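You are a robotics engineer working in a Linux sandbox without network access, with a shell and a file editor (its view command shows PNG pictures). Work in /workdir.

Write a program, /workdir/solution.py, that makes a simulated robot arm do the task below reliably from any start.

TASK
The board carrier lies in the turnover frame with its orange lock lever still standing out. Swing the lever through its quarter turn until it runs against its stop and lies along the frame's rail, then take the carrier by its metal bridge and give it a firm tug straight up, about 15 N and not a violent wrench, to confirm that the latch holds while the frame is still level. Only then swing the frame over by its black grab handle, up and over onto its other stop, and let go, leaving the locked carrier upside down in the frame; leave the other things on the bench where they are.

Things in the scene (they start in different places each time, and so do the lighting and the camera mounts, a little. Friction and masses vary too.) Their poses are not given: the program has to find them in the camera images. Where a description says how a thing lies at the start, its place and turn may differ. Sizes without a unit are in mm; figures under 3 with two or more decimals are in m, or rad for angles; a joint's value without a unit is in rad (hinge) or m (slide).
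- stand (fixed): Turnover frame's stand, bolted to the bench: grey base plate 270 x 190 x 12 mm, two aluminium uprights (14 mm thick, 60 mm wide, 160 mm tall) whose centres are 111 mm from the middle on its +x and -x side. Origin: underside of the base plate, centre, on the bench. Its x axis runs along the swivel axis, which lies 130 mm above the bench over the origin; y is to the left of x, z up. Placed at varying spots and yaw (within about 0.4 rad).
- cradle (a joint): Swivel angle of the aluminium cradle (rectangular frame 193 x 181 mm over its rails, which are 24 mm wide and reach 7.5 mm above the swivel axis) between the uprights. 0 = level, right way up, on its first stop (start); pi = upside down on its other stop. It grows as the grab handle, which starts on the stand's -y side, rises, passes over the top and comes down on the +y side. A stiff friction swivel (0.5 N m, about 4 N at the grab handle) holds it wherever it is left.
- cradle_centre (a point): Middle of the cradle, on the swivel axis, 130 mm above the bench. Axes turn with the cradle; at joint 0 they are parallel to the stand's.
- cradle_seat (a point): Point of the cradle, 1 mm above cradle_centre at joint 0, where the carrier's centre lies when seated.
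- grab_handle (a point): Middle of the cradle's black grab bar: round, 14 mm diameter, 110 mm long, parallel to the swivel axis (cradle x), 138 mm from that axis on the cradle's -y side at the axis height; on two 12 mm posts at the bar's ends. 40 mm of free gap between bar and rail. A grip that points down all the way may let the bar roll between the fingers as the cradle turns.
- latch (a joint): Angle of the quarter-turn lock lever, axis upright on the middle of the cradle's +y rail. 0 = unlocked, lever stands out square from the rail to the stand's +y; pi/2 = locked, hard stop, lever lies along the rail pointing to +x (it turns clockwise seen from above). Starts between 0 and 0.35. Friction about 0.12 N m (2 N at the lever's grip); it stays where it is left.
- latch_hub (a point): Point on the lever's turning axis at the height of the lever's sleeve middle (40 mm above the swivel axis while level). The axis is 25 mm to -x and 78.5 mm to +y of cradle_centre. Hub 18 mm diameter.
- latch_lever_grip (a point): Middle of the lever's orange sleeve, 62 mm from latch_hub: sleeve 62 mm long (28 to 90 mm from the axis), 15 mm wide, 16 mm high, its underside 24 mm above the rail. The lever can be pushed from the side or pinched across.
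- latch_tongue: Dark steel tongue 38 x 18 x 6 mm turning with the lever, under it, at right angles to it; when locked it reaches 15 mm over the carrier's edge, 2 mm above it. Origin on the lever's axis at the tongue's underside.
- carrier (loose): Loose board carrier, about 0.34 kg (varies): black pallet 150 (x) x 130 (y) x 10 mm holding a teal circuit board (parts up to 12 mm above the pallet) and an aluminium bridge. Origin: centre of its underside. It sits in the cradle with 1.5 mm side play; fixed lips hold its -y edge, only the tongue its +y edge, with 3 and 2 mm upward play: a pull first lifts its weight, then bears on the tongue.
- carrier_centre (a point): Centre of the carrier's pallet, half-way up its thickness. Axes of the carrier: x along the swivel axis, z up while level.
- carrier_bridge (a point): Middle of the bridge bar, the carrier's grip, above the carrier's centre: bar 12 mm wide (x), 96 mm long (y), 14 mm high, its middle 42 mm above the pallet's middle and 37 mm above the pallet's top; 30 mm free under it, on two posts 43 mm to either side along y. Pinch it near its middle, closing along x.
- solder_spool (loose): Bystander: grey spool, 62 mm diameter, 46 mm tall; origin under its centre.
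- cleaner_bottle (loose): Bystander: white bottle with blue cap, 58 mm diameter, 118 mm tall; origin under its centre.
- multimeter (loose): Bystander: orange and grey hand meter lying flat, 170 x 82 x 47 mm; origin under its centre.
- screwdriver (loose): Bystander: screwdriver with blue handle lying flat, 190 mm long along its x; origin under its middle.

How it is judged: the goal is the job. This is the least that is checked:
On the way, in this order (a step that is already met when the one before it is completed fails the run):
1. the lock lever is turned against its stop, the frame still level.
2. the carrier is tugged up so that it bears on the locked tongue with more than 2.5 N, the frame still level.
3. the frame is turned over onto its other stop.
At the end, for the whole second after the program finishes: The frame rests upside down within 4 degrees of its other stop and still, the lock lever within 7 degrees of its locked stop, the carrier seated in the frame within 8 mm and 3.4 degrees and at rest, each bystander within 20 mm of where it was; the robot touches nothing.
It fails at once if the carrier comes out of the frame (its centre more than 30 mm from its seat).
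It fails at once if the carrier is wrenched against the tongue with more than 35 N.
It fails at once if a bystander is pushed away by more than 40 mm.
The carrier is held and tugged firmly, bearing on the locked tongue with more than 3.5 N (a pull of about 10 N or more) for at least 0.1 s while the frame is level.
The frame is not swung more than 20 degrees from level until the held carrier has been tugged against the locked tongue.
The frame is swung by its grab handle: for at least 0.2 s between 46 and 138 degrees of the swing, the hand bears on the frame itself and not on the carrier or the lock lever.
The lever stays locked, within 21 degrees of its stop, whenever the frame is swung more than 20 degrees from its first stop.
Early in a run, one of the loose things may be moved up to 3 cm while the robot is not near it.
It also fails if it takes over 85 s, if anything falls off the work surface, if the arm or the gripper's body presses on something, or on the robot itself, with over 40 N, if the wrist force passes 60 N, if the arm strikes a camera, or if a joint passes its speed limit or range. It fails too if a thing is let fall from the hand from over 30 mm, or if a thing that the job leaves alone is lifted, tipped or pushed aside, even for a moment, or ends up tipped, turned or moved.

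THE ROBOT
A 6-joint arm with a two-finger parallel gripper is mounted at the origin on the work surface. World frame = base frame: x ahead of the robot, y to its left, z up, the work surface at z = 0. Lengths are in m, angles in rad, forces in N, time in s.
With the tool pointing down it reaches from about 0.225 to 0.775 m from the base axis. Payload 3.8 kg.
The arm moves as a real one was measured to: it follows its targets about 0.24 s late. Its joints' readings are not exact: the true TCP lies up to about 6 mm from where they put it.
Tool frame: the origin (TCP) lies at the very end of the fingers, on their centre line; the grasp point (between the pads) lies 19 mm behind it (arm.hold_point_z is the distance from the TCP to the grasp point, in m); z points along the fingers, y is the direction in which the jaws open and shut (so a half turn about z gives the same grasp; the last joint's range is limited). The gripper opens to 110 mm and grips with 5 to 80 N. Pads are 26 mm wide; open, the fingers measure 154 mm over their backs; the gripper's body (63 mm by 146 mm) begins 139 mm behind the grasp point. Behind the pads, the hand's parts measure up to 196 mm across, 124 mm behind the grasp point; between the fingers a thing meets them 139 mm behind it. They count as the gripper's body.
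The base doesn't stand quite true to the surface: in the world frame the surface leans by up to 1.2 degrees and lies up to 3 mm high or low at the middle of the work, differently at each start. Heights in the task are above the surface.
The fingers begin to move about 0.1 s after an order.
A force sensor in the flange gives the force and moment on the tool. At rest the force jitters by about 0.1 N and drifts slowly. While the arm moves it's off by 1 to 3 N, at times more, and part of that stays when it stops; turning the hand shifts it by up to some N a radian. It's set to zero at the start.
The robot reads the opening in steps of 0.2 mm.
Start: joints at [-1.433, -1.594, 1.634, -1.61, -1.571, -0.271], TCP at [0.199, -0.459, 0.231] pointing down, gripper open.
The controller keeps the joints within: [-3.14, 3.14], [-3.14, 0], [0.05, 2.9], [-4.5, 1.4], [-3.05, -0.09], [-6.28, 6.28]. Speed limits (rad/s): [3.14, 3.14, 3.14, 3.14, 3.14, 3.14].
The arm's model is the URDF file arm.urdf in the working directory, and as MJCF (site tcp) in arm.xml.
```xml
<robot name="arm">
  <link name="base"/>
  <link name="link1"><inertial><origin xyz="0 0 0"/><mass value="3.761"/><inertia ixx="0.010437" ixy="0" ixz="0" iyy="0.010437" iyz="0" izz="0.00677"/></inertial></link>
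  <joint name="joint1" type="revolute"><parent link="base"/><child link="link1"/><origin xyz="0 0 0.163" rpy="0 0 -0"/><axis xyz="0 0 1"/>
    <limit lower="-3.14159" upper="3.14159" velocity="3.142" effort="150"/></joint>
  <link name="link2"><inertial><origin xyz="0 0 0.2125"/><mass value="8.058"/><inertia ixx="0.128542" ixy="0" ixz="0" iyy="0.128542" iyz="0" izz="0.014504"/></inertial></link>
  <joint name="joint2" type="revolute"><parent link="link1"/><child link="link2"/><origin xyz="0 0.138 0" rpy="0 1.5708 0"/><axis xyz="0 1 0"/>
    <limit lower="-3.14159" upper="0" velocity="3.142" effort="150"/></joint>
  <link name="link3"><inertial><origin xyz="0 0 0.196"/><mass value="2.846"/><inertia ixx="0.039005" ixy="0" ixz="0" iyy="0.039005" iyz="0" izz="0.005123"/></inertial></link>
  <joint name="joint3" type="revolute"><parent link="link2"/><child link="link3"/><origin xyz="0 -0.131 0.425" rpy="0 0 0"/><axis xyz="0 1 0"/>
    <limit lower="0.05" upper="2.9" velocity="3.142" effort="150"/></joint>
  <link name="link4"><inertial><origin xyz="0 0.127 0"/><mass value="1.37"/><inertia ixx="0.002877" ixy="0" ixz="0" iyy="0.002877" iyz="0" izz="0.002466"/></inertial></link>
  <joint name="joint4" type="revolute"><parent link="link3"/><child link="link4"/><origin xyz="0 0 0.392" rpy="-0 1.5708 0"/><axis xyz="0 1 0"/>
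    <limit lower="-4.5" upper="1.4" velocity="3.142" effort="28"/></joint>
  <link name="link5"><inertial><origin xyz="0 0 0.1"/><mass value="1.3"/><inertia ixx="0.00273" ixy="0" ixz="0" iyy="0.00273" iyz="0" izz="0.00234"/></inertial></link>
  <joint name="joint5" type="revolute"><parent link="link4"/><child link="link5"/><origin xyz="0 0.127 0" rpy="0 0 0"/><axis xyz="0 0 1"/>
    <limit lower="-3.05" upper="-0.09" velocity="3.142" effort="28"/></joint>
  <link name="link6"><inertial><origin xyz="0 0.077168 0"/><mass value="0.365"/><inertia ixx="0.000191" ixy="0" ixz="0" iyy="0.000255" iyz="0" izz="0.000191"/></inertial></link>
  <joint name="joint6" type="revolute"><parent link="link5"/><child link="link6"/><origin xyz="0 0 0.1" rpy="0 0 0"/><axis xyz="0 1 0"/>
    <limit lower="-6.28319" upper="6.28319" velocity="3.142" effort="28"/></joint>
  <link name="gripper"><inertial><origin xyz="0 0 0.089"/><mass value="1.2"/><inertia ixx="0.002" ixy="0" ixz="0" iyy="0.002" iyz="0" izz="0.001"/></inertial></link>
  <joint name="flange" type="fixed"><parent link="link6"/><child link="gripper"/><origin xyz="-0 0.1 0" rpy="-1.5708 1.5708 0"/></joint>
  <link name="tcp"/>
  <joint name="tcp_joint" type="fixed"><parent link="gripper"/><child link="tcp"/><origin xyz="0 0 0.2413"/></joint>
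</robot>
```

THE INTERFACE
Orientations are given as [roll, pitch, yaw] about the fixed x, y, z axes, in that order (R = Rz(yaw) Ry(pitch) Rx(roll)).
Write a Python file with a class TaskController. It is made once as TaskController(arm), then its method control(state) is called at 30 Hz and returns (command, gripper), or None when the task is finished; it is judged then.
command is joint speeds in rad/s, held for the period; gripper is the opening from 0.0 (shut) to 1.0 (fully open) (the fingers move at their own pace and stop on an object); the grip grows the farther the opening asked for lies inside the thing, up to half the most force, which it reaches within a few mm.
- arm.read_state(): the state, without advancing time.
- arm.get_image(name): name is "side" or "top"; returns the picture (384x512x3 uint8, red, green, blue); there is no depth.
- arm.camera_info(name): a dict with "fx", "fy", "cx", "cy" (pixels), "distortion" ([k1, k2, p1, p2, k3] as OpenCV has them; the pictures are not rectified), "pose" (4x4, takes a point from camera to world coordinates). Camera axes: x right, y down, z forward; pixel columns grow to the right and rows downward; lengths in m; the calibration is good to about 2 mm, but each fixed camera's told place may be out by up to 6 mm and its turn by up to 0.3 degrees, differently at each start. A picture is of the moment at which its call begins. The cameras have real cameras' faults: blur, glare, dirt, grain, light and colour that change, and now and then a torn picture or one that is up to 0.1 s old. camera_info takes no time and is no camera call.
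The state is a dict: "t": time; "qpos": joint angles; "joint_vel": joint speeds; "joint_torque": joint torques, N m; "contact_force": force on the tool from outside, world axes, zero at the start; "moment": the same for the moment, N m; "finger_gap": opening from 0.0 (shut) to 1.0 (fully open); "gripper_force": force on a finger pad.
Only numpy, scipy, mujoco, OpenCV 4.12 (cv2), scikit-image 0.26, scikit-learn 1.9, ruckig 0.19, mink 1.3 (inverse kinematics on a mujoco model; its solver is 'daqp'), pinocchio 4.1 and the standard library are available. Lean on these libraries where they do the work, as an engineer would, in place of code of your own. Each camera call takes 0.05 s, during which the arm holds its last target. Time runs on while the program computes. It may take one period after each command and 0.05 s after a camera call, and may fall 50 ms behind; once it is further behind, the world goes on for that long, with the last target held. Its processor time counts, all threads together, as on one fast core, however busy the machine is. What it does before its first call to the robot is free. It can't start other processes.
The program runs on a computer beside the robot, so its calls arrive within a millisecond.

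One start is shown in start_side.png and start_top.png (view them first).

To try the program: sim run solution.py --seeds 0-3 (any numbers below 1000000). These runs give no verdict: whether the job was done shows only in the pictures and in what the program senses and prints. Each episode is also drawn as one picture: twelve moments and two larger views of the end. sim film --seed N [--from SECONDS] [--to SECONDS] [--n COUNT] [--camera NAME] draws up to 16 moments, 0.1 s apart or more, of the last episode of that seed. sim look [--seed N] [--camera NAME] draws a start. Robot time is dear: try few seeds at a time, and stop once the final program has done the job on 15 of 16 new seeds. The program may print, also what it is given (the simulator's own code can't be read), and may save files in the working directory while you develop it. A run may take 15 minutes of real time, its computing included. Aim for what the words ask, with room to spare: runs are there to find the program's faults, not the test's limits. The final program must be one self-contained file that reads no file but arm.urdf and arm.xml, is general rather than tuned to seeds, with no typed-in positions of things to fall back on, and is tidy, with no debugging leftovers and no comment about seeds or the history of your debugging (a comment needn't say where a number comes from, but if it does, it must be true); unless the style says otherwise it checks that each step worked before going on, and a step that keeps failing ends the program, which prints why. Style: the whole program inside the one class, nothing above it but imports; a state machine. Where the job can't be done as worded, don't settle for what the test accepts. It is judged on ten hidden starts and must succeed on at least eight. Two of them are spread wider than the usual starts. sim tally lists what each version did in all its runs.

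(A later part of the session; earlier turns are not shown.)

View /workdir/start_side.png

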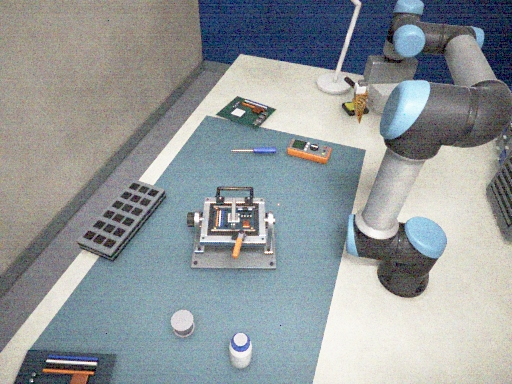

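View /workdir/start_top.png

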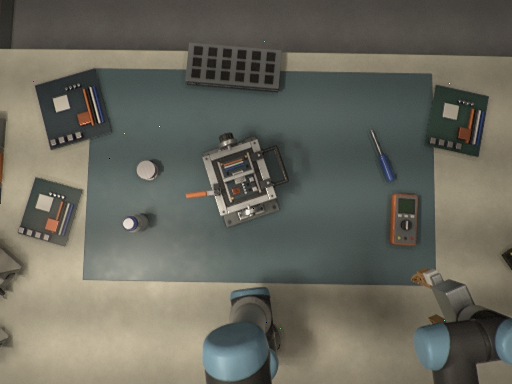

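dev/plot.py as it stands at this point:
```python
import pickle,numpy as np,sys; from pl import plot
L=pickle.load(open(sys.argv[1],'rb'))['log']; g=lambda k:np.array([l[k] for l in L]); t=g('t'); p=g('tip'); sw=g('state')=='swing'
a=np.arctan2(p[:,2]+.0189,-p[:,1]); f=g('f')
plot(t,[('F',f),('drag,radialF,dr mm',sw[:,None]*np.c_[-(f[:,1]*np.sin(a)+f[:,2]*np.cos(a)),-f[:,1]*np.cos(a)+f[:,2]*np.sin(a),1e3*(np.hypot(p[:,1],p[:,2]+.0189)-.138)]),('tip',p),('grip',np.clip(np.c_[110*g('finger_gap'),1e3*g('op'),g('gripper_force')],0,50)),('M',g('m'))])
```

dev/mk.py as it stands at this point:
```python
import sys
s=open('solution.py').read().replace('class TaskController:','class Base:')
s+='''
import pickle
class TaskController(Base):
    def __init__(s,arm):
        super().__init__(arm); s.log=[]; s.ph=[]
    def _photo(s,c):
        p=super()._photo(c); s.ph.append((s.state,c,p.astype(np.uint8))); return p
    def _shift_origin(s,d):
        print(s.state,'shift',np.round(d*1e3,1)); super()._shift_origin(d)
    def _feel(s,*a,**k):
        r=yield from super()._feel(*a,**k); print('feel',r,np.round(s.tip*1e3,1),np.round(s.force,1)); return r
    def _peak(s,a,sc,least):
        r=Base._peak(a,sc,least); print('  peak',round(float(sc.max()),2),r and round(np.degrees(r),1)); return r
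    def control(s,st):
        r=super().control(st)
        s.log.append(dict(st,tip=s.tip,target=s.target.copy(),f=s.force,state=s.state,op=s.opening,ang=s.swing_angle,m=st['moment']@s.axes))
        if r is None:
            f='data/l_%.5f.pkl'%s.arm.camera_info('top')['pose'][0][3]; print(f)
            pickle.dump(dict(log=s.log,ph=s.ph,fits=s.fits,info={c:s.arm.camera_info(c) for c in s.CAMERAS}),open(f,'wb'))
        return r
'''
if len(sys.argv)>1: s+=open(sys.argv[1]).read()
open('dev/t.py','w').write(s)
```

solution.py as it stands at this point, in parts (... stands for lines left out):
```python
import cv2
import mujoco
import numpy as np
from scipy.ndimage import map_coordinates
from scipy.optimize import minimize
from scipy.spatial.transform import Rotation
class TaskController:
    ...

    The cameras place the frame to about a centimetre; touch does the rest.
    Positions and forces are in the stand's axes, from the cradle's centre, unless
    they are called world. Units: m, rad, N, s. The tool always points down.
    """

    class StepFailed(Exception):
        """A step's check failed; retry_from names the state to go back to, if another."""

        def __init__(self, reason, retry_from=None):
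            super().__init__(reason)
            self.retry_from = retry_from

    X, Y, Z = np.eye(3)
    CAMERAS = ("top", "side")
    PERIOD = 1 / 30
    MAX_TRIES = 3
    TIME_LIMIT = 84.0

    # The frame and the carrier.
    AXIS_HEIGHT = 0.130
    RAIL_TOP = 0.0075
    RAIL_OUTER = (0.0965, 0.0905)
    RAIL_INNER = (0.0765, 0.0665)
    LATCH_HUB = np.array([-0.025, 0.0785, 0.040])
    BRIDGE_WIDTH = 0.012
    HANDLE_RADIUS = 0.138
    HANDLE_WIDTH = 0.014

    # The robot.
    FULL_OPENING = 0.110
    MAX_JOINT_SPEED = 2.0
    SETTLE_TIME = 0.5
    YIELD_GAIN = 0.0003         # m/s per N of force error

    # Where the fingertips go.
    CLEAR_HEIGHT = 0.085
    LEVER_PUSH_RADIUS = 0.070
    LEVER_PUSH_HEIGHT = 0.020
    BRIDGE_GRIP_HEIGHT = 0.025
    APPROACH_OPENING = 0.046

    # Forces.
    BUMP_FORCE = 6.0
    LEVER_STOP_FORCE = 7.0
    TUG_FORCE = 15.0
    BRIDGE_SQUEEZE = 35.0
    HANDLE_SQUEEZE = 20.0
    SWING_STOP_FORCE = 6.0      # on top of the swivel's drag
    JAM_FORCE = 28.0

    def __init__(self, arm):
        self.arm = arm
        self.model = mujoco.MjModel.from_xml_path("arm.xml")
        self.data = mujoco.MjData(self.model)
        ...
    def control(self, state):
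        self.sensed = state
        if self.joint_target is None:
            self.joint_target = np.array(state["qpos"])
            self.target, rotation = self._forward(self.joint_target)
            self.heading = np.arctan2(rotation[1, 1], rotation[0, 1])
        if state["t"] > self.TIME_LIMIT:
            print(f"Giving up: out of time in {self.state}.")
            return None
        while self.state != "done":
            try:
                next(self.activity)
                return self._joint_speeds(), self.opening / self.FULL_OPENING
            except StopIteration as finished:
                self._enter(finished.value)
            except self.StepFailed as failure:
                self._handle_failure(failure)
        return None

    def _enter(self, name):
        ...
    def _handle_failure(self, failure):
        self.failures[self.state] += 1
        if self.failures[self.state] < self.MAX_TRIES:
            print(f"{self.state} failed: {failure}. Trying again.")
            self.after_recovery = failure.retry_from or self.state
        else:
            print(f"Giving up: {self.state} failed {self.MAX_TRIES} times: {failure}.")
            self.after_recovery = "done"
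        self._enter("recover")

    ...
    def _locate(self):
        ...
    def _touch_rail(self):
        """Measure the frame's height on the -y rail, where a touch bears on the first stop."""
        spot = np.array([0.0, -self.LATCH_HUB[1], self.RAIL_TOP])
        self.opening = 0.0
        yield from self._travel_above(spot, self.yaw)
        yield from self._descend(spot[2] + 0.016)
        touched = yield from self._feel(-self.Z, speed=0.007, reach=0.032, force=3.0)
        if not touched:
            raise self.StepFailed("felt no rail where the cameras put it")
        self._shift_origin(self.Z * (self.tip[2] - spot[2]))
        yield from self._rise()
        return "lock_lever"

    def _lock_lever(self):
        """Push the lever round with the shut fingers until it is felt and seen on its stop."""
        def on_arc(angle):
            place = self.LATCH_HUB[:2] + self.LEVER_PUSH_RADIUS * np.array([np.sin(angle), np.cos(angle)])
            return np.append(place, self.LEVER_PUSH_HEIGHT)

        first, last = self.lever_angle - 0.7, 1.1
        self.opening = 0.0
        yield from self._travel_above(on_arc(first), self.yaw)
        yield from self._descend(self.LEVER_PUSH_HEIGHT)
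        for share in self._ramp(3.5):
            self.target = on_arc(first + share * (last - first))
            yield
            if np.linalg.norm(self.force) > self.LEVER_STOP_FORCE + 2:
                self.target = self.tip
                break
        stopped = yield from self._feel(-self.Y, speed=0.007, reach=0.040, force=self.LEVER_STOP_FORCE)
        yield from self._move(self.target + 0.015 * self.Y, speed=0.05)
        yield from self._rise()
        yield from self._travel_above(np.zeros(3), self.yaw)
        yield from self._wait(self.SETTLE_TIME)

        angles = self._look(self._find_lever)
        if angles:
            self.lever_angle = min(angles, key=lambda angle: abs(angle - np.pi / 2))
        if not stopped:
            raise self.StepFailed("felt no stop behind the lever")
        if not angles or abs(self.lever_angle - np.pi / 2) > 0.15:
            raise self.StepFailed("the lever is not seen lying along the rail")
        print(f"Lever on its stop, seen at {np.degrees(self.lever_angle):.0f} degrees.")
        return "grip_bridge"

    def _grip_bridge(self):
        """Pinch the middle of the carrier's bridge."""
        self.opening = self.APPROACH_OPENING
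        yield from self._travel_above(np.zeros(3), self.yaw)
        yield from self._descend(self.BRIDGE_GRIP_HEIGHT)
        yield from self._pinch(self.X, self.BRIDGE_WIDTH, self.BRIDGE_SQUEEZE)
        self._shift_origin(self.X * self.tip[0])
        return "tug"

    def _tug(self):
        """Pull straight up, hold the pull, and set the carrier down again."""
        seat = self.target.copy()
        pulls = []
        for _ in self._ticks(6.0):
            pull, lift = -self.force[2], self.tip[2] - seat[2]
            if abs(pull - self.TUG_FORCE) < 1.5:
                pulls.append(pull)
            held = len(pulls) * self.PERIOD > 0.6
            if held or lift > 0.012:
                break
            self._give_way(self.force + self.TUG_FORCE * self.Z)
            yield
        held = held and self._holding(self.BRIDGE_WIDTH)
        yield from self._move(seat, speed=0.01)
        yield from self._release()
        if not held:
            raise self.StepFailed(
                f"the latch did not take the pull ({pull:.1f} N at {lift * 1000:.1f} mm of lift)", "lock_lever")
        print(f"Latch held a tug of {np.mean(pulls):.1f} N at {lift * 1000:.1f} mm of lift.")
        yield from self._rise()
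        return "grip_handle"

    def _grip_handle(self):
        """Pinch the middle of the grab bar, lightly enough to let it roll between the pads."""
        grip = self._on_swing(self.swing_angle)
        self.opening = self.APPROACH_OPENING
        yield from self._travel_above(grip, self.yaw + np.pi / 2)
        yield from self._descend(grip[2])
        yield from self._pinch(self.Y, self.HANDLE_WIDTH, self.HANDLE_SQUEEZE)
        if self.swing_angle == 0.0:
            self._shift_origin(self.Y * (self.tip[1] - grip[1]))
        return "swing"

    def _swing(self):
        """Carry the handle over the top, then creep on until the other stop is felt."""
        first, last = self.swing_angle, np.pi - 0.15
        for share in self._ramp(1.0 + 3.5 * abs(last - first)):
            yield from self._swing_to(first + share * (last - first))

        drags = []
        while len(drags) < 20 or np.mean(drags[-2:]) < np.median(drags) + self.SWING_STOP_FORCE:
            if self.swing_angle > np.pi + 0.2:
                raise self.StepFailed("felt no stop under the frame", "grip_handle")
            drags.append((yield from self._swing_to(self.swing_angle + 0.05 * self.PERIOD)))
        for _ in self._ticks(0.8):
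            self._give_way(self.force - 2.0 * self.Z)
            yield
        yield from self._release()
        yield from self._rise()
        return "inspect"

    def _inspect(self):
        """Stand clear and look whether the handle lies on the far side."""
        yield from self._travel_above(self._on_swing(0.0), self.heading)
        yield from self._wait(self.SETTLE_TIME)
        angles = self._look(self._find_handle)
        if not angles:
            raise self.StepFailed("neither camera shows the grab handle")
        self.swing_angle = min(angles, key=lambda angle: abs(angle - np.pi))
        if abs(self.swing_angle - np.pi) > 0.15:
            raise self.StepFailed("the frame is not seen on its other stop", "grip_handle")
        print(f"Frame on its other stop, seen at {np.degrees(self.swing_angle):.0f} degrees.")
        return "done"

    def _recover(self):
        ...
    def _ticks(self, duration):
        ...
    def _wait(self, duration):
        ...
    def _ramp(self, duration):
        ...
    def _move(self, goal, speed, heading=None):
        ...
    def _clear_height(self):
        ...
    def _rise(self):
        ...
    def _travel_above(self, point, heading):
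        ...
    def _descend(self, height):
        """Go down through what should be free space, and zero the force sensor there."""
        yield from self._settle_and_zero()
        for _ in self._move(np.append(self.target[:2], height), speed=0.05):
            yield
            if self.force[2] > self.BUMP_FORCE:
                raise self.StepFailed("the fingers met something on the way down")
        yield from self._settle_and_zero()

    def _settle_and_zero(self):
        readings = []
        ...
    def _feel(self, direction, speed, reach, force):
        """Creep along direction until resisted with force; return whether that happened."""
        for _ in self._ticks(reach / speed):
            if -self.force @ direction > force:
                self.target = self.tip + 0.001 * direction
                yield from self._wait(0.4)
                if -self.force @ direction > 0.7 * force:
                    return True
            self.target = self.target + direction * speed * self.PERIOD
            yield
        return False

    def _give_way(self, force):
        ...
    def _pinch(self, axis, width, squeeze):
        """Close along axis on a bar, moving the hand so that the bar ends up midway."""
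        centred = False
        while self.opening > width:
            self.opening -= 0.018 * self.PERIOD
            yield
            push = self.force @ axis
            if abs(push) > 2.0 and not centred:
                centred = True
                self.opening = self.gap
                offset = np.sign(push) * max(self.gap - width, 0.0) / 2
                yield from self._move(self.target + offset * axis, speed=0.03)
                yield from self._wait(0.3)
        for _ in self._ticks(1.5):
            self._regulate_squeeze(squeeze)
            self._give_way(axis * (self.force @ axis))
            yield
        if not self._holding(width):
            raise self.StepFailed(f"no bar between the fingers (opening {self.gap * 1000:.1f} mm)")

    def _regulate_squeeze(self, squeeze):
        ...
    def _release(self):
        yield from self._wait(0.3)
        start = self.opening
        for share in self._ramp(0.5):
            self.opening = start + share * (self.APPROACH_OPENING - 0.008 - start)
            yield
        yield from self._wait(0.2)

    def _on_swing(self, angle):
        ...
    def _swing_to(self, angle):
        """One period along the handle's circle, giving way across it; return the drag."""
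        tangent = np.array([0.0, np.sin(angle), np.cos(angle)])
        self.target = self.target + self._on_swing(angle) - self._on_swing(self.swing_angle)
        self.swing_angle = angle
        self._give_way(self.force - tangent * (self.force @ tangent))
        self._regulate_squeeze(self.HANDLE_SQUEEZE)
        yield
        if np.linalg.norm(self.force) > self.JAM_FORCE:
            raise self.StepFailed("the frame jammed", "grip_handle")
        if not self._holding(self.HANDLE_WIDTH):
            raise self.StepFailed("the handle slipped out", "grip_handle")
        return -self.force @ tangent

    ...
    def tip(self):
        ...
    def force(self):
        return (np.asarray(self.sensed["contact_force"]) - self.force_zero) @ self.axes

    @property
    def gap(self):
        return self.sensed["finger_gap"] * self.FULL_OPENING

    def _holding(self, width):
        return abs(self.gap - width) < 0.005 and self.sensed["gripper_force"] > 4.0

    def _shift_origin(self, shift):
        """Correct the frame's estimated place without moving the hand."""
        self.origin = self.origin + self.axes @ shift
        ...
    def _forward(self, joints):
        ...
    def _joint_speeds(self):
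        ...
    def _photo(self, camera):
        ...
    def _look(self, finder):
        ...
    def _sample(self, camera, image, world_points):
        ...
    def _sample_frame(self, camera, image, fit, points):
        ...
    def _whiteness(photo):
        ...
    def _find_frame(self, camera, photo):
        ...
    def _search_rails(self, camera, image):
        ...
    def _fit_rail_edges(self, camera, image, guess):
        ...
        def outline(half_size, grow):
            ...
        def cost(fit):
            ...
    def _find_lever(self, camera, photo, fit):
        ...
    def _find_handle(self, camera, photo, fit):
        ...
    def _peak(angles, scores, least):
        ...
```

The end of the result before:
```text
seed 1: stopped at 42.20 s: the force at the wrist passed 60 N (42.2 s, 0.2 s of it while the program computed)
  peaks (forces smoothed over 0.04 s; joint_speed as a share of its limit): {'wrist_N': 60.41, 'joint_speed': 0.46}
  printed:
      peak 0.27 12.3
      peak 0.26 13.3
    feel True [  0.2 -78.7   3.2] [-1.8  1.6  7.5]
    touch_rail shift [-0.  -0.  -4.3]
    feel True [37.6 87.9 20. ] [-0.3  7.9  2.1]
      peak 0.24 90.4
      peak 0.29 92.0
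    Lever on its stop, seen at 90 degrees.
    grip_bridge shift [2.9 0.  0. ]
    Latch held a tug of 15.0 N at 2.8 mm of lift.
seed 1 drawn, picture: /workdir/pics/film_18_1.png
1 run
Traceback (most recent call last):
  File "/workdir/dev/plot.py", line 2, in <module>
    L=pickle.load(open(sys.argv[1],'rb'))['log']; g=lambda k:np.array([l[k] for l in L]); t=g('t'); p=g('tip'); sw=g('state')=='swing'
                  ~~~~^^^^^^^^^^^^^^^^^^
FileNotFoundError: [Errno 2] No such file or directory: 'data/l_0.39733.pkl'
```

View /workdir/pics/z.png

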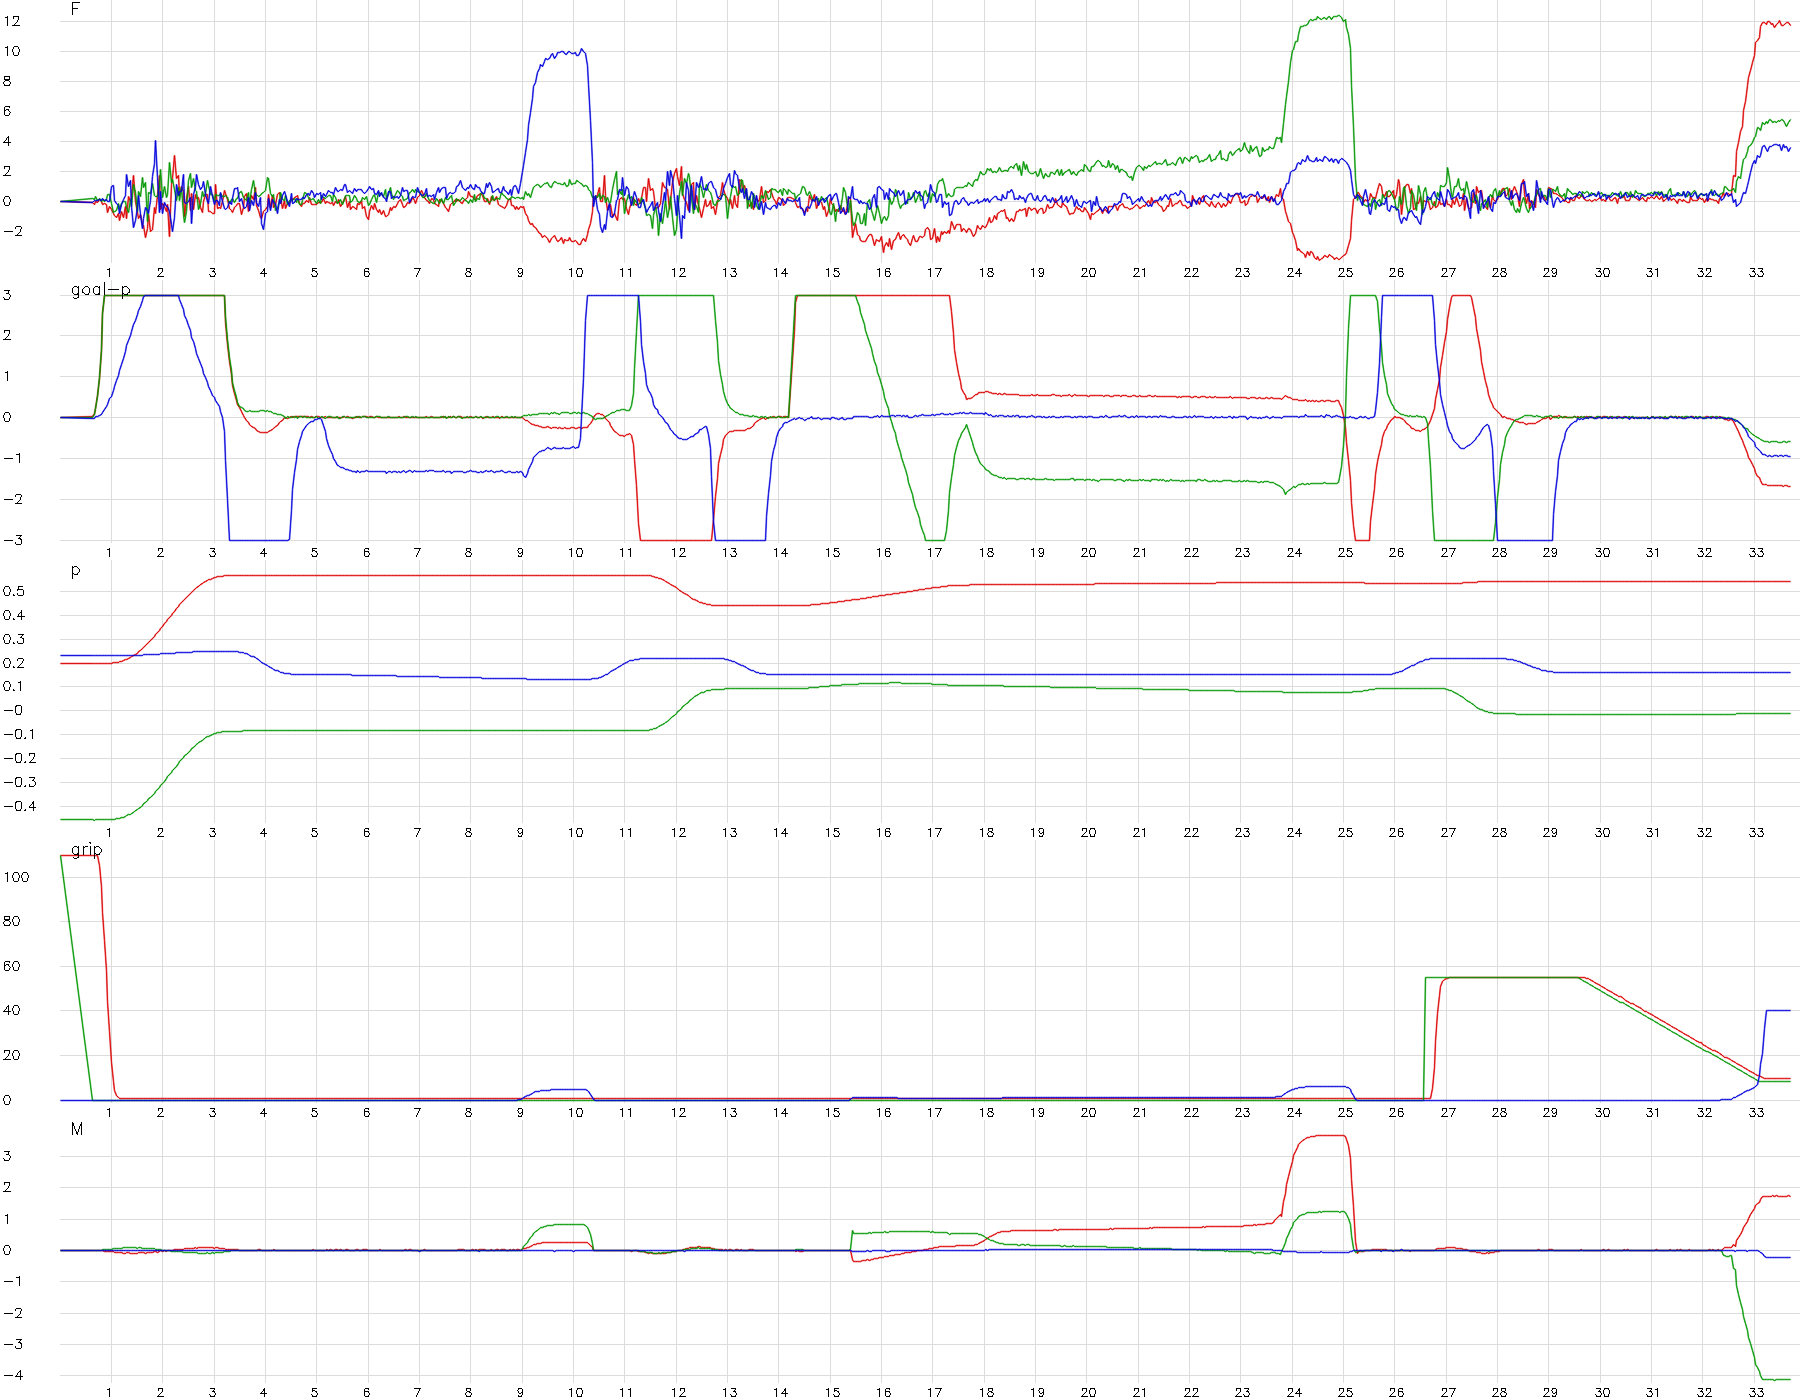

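```bash
cd /workdir; sim film --seed 1 --from 38.5 --to 42.2 --n 9; cp $(ls -t pics/*.png | head -1) pics/f.png
```

View /workdir/pics/f.png

View /workdir/pics/film_18_1.png

```text
picture: /workdir/pics/part_0_1.png
```

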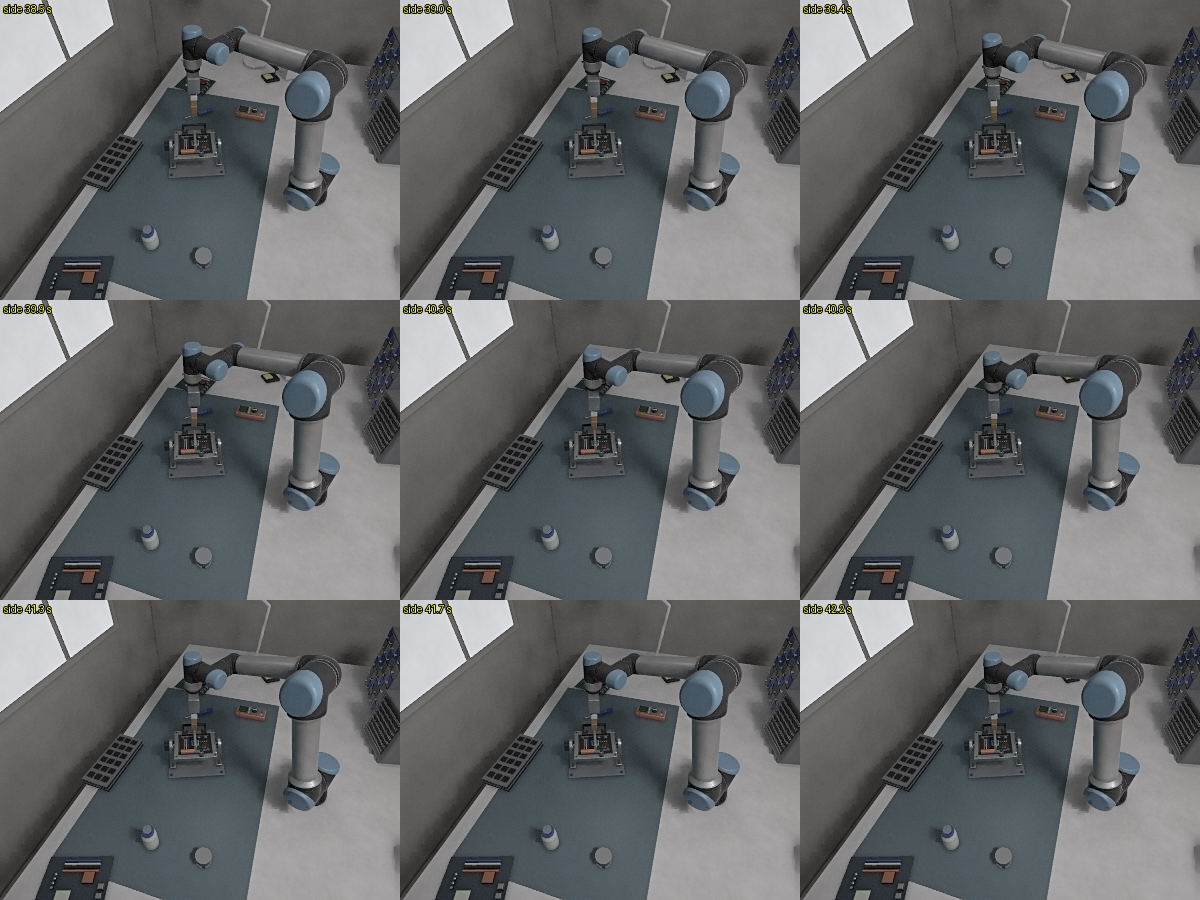

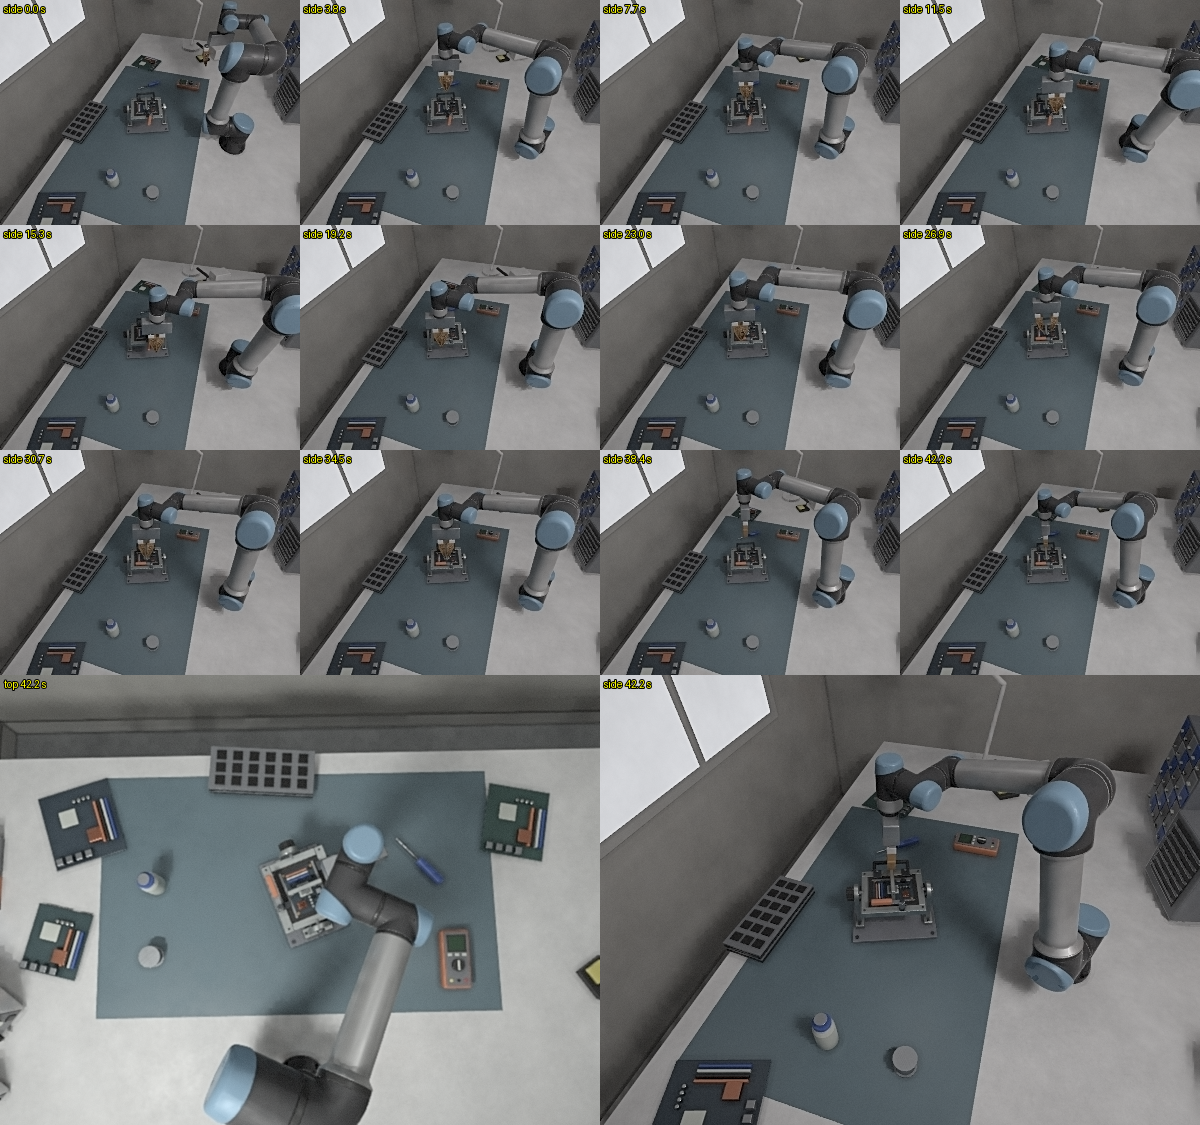

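```bash
cd /workdir; python3 - <<'E'
s=open('solution.py').read()
def R(a,b):
    global s
    assert s.count(a)==1,a
    s=s.replace(a,b)
R("    BRIDGE_WIDTH = 0.012\n","    SLEEVE_WIDTH = 0.015\n    BRIDGE_WIDTH = 0.012\n")
R("    FULL_OPENING = 0.110\n","    FULL_OPENING = 0.110\n    PAD_WIDTH = 0.026\n")
R("LEVER_PUSH_RADIUS = 0.070","LEVER_PUSH_RADIUS = 0.072")
R("    APPROACH_OPENING = 0.046\n","    BRIDGE_OPENING = 0.054\n    HANDLE_OPENING = 0.038\n")
R("self.APPROACH_OPENING\n        yield from self._travel_above(np","self.BRIDGE_OPENING\n        yield from self._travel_above(np")
R("self.APPROACH_OPENING\n        yield from self._travel_above(grip","self.HANDLE_OPENING\n        yield from self._travel_above(grip")
R("self.APPROACH_OPENING - 0.008","self.HANDLE_OPENING")
R("-self.LATCH_HUB[1], self.RAIL_TOP","0.007 - self.RAIL_OUTER[1], self.RAIL_TOP")
R("self.lever_angle - 0.7, 1.1","self.lever_angle - 0.8, 1.0")
R("reach=0.040, force=self.LEVER_STOP_FORCE)\n","reach=0.042, force=self.LEVER_STOP_FORCE)\n        offset = self.tip[1] - (self.LATCH_HUB[1] + (self.SLEEVE_WIDTH + self.PAD_WIDTH) / 2)\n")
R('''        print(f"Lever on''','''        self._shift_origin(self.Y * offset)\n        print(f"Lever on''')
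R('''on the way down")
        yield from self._settle_and_zero()
''','''on the way down")
        yield from self._settle_and_zero()
        if self.sensed["gripper_force"] > 0.5:
            raise self.StepFailed("a finger rests against something")
''')
R('''                yield from self._move(self.target + offset * axis, speed=0.03)
''','''                for _ in self._move(self.target + offset * axis, speed=0.015):
                    yield
                    if np.sign(push) * (self.force @ axis) < -self.BUMP_FORCE:
                        raise self.StepFailed("the hand met something while centring on the bar")
''')
R('''        if np.linalg.norm(self.force) > self.JAM_FORCE:
            raise self.StepFailed("the frame jammed", "grip_handle")
''','')
R('''            try:
                next(''','''            try:
                if self.state != "recover" and np.linalg.norm(self.force) > self.JAM_FORCE:
                    raise self.StepFailed("too much force on the hand")
                next(''')
R('''"""A step's check failed; retry_from names the state to go back to, if another."""

        def __init__(self, reason, retry_from=None):
            super().__init__(reason)
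            self.retry_from = retry_from
''','''"""A step's check failed; the message says why."""
''')
R("    MAX_TRIES = 3\n",'    MAX_TRIES = 3\n    RETRY_FROM = {"tug": "lock_lever", "swing": "grip_handle", "inspect": "grip_handle"}\n')
R("failure.retry_from or self.state","self.RETRY_FROM.get(self.state, self.state)")
s=s.replace(', "grip_handle")',')')
R('''(
                f"the latch did not take the pull ({pull:.1f} N at {lift * 1000:.1f} mm of lift)", "lock_lever")''','''(f"the latch did not take the pull ({pull:.1f} N at {lift * 1000:.1f} mm of lift)")''')
open('solution.py','w').write(s)
E
sed -i "s/if r is None:/if r is None or np.linalg.norm(s.force)>35:/" dev/mk.py
python3 dev/mk.py; sim run dev/t.py --seeds 1; python3 dev/plot.py data/l_0.39733.pkl;  cp $(ls -t pics/film*.png | head -1) pics/f.png
```

View /workdir/pics/z.png

View /workdir/pics/f.png

```text
seed 1: ran (68.9 s, 0.27 s of it while the program computed)
  peaks (forces smoothed over 0.04 s; joint_speed as a share of its limit): {'wrist_N': 17.56, 'joint_speed': 0.46}
  printed:
      peak 0.27 12.3
      peak 0.26 13.3
    feel True [  0.2 -83.7   3.3] [-2.3  1.6  8.6]
    touch_rail shift [-0.  -0.  -4.2]
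    feel True [35.9 87.8 20. ] [-0.1  8.8  2. ]
      peak 0.24 90.4
      peak 0.29 92.0
    lock_lever shift [ -0.  -11.2  -0. ]
    Lever on its stop, seen at 90 degrees.
    grip_bridge shift [2.7 0.  0. ]
    Latch held a tug of 14.7 N at 2.8 mm of lift.
    grip_handle shift [-0.  -0.1 -0. ]
      peak 0.52 164.2
      peak 0.27 181.3
    Frame on its other stop, seen at 181 degrees.
    data/l_0.39733.pkl
seed 1 drawn, picture: /workdir/pics/film_19_1.png
1 run
```

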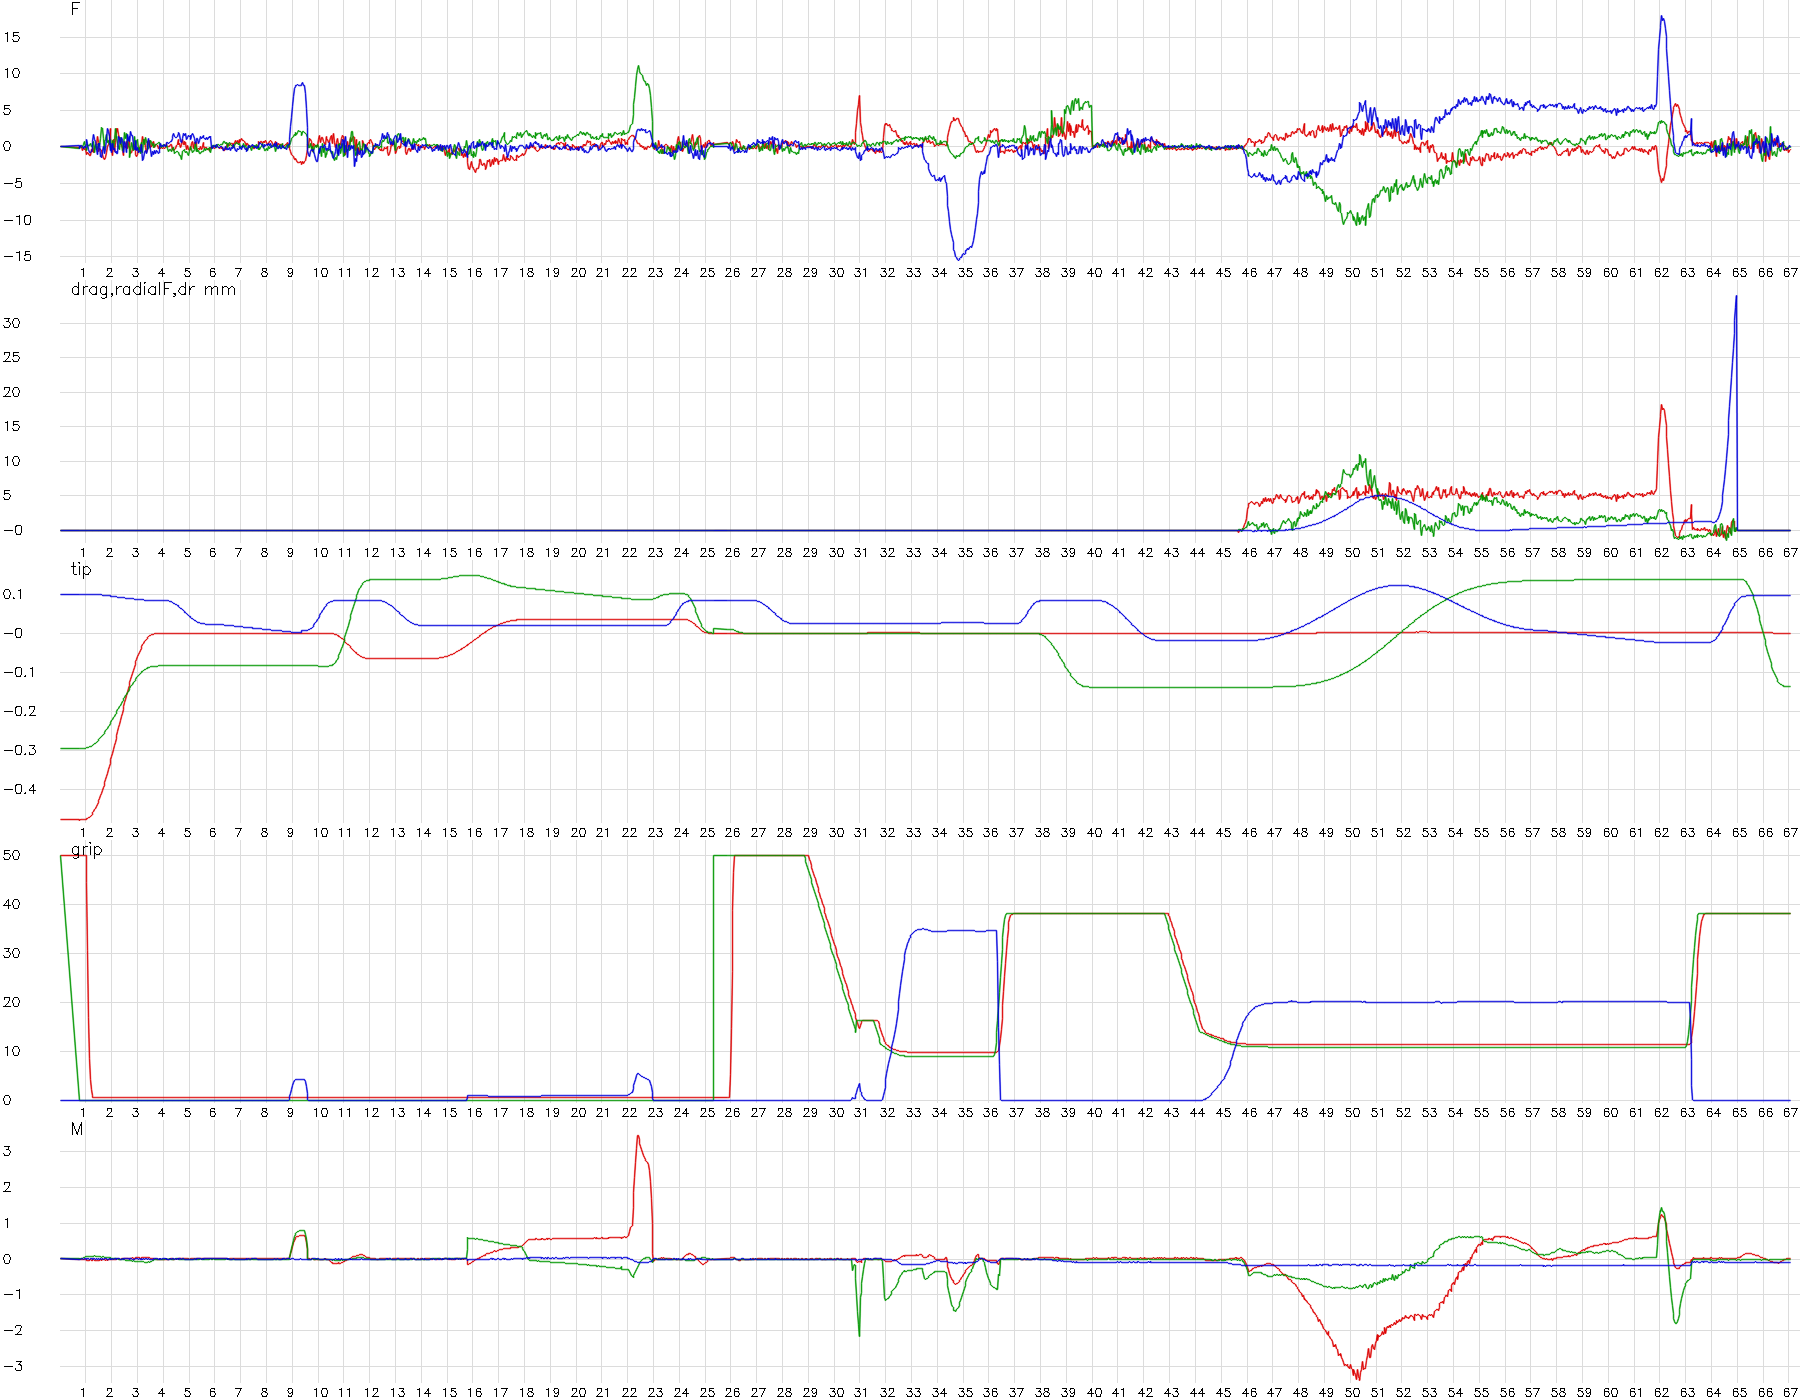

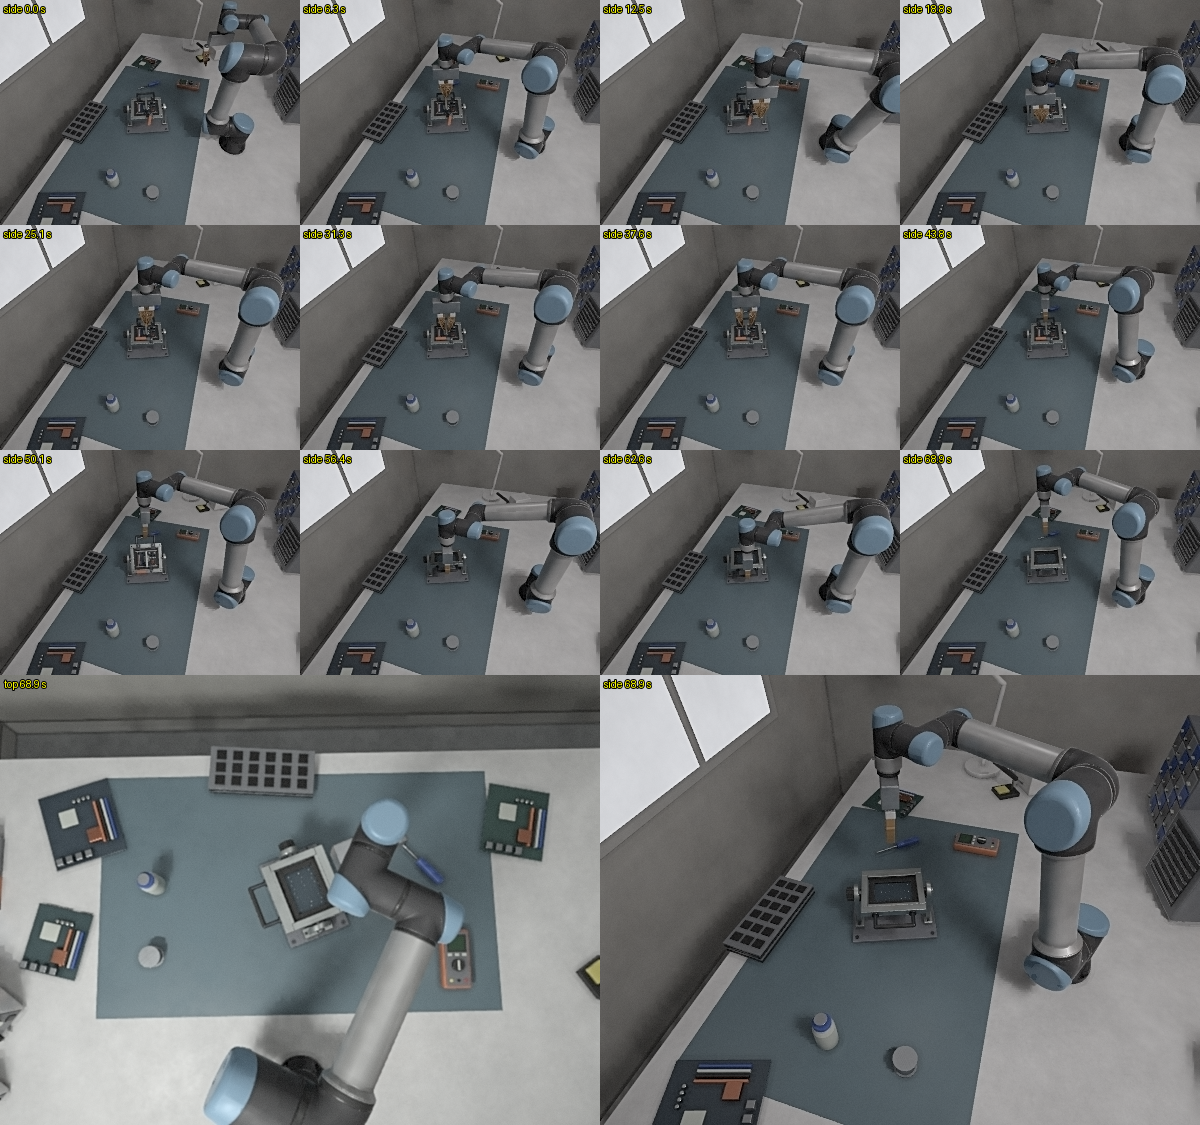

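```bash
cd /workdir; python3 - <<'E'
s=open('solution.py').read()
def R(a,b):
    global s
    assert s.count(a)==1,a
    s=s.replace(a,b)
R("TIME_LIMIT = 84.0","TIME_LIMIT = 80.0           # leaves time to let go and back away")
R('''        if state["t"] > self.TIME_LIMIT:
            print(f"Giving up: out of time in {self.state}.")
            return None
''','''        if state["t"] > self.TIME_LIMIT and self.after_recovery != "done":
            print(f"Giving up: out of time in {self.state}.")
            self.after_recovery = "done"
            self._enter("recover")
''')
a=s.index("        first, last = self.swing_angle, np.pi - 0.15"); b=s.index("        for _ in self._ticks(0.8)")
s=s[:a]+'''        first, near = self.swing_angle, max(self.swing_angle, np.pi - 0.1)
        sweep = first + (near - first) * self._ramp(0.5 + 3.4 * (near - first))
        creep = np.arange(near, np.pi + 0.2, 0.045 * self.PERIOD)
        drags = []
        for angle in np.append(sweep, creep):
            drags.append((yield from self._swing_to(angle)))
            if angle > np.pi - 0.2 and np.mean(drags[-2:]) > np.median(drags[-90:]) + self.SWING_STOP_FORCE:
                break
        else:
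            raise self.StepFailed("felt no stop under the frame")
        print(f"Felt the frame's other stop with the hand at {np.degrees(self.swing_angle):.0f} degrees.")
'''+s[b:]
R("SWING_STOP_FORCE = 6.0","SWING_STOP_FORCE = 5.0")
R("self._give_way(self.force - 2.0 * self.Z)","self._give_way(0.5 * (self.force - 3.0 * self.Z))")
R("if -self.force @ direction > 0.7 * force:","if -self.force @ direction > 0.7 * force and self.touching:")
R('''if self.sensed["gripper_force"] > 0.5:''',"if self.touching:")
R('''    def _holding(''','''    @property
    def touching(self):
        return self.sensed["gripper_force"] > 0.5

    def _holding(''')
R("spot[2] + 0.016","spot[2] + 0.014")
R("self._ramp(3.5)","self._ramp(3.0)")
open('solution.py','w').write(s)
E
python3 dev/mk.py; sim run dev/t.py --seeds 9-11;  sim run dev/t.py --seeds 3-4
```

```text
seed 9: ran (66.31 s, 0.24 s of it while the program computed)
  peaks (forces smoothed over 0.04 s; joint_speed as a share of its limit): {'wrist_N': 17.92, 'joint_speed': 0.47}
  printed:
      peak 0.23 0.9
      peak 0.21 3.0
    feel True [  0.3 -83.7   3.3] [-2.8  2.   8.4]
    touch_rail shift [-0.  -0.  -4.2]
    feel True [35.8 86.9 20. ] [0.4 9.1 0.8]
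      peak 0.16 89.5
      peak 0.24 92.3
    lock_lever shift [ -0.  -12.1  -0. ]
    Lever on its stop, seen at 89 degrees.
    grip_bridge shift [-0.4 -0.  -0. ]
    Latch held a tug of 15.2 N at 2.8 mm of lift.
    grip_handle shift [-0.  -0.6 -0. ]
    Felt the frame's other stop with the hand at 185 degrees.
      peak 0.6 188.6
      peak 0.25 178.3
    Frame on its other stop, seen at 178 degrees.
    data/l_0.40376.pkl
seed 10: ran (65.77 s, 0.27 s of it while the program computed)
  peaks (forces smoothed over 0.04 s; joint_speed as a share of its limit): {'wrist_N': 17.14, 'joint_speed': 0.49}
  printed:
      peak 0.29 9.4
      peak 0.22 11.6
    feel True [  0.3 -83.5   6.3] [-2.8  0.3  9.9]
    touch_rail shift [-0.  -0.  -1.2]
    feel True [35.7 94.3 20.2] [ 1.7  8.2 -1.9]
      peak 0.01 None
      peak 0.28 92.3
    lock_lever shift [-0.  -4.7 -0. ]
    Lever on its stop, seen at 92 degrees.
    grip_bridge shift [4.9 0.  0. ]
    Latch held a tug of 14.7 N at 2.9 mm of lift.
    grip_handle shift [-0.  -0.7 -0. ]
    Felt the frame's other stop with the hand at 185 degrees.
      peak 0.44 178.9
      peak 0.09 None
    Frame on its other stop, seen at 179 degrees.
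    data/l_0.43049.pkl
seed 11: ran (65.28 s, 0.25 s of it while the program computed)
  peaks (forces smoothed over 0.04 s; joint_speed as a share of its limit): {'wrist_N': 18.14, 'joint_speed': 0.49}
  printed:
      peak 0.15 18.4
      peak 0.21 18.8
    feel True [  0.2 -83.6   2.7] [-3.2  0.1 10.3]
    touch_rail shift [-0.  -0.  -4.8]
    feel True [35.7 97.7 20.2] [ 2.1  8.1 -1.6]
      peak 0.21 89.8
      peak 0.28 92.0
    lock_lever shift [-0.  -1.3 -0. ]
    Lever on its stop, seen at 90 degrees.
    grip_bridge shift [2.9 0.  0. ]
    Latch held a tug of 15.0 N at 2.8 mm of lift.
    grip_handle shift [-0.  -1.1 -0. ]
    Felt the frame's other stop with the hand at 186 degrees.
      peak 0.16 174.1
      peak 0.5 182.2
    Frame on its other stop, seen at 182 degrees.
    data/l_0.37312.pkl
seed 9 drawn, picture: /workdir/pics/film_22_9.png
seed 10 drawn, picture: /workdir/pics/film_22_10.png
seed 11 drawn, picture: /workdir/pics/film_22_11.png
3 run
seed 3: ran (64.53 s, 0.29 s of it while the program computed)
  peaks (forces smoothed over 0.04 s; joint_speed as a share of its limit): {'wrist_N': 20.13, 'joint_speed': 0.47}
  printed:
      peak 0.27 14.5
      peak 0.27 13.7
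    feel True [  0.2 -83.7   0.4] [-2.6  2.3  9.2]
    touch_rail shift [-0.  -0.  -7.1]
    feel True [35.8 96.3 20. ] [0.2 8.9 2.7]
      peak 0.33 90.2
      peak 0.3 91.1
    lock_lever shift [-0.  -2.7 -0. ]
    Lever on its stop, seen at 90 degrees.
    grip_bridge shift [0.1 0.  0. ]
    Latch held a tug of 14.8 N at 2.8 mm of lift.
    grip_handle shift [-0.  -0.4 -0. ]
    Felt the frame's other stop with the hand at 185 degrees.
      peak 0.47 171.6
      peak 0.26 181.9
    Frame on its other stop, seen at 182 degrees.
    data/l_0.37517.pkl
seed 4: ran (66.11 s, 0.28 s of it while the program computed)
  peaks (forces smoothed over 0.04 s; joint_speed as a share of its limit): {'wrist_N': 16.82, 'joint_speed': 0.47}
  printed:
      peak 0.3 17.7
      peak 0.23 19.0
    feel True [  0.3 -83.5   6.2] [-3.  -0.8  9. ]
    touch_rail shift [-0.  -0.  -1.3]
    feel True [35.7 98.2 20.3] [ 2.   8.4 -2.5]
      peak 0.05 None
      peak 0.19 91.7
    lock_lever shift [-0.  -0.8 -0. ]
    Lever on its stop, seen at 92 degrees.
    grip_bridge shift [6.6 0.  0. ]
    Latch held a tug of 14.4 N at 2.9 mm of lift.
    grip_handle shift [-0.  -0.9 -0. ]
    Felt the frame's other stop with the hand at 186 degrees.
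      peak 0.18 158.2
      peak 0.48 182.9
    Frame on its other stop, seen at 183 degrees.
    data/l_0.39229.pkl
seed 3 drawn, picture: /workdir/pics/film_24_3.png
seed 4 drawn, picture: /workdir/pics/film_24_4.png
2 run
```

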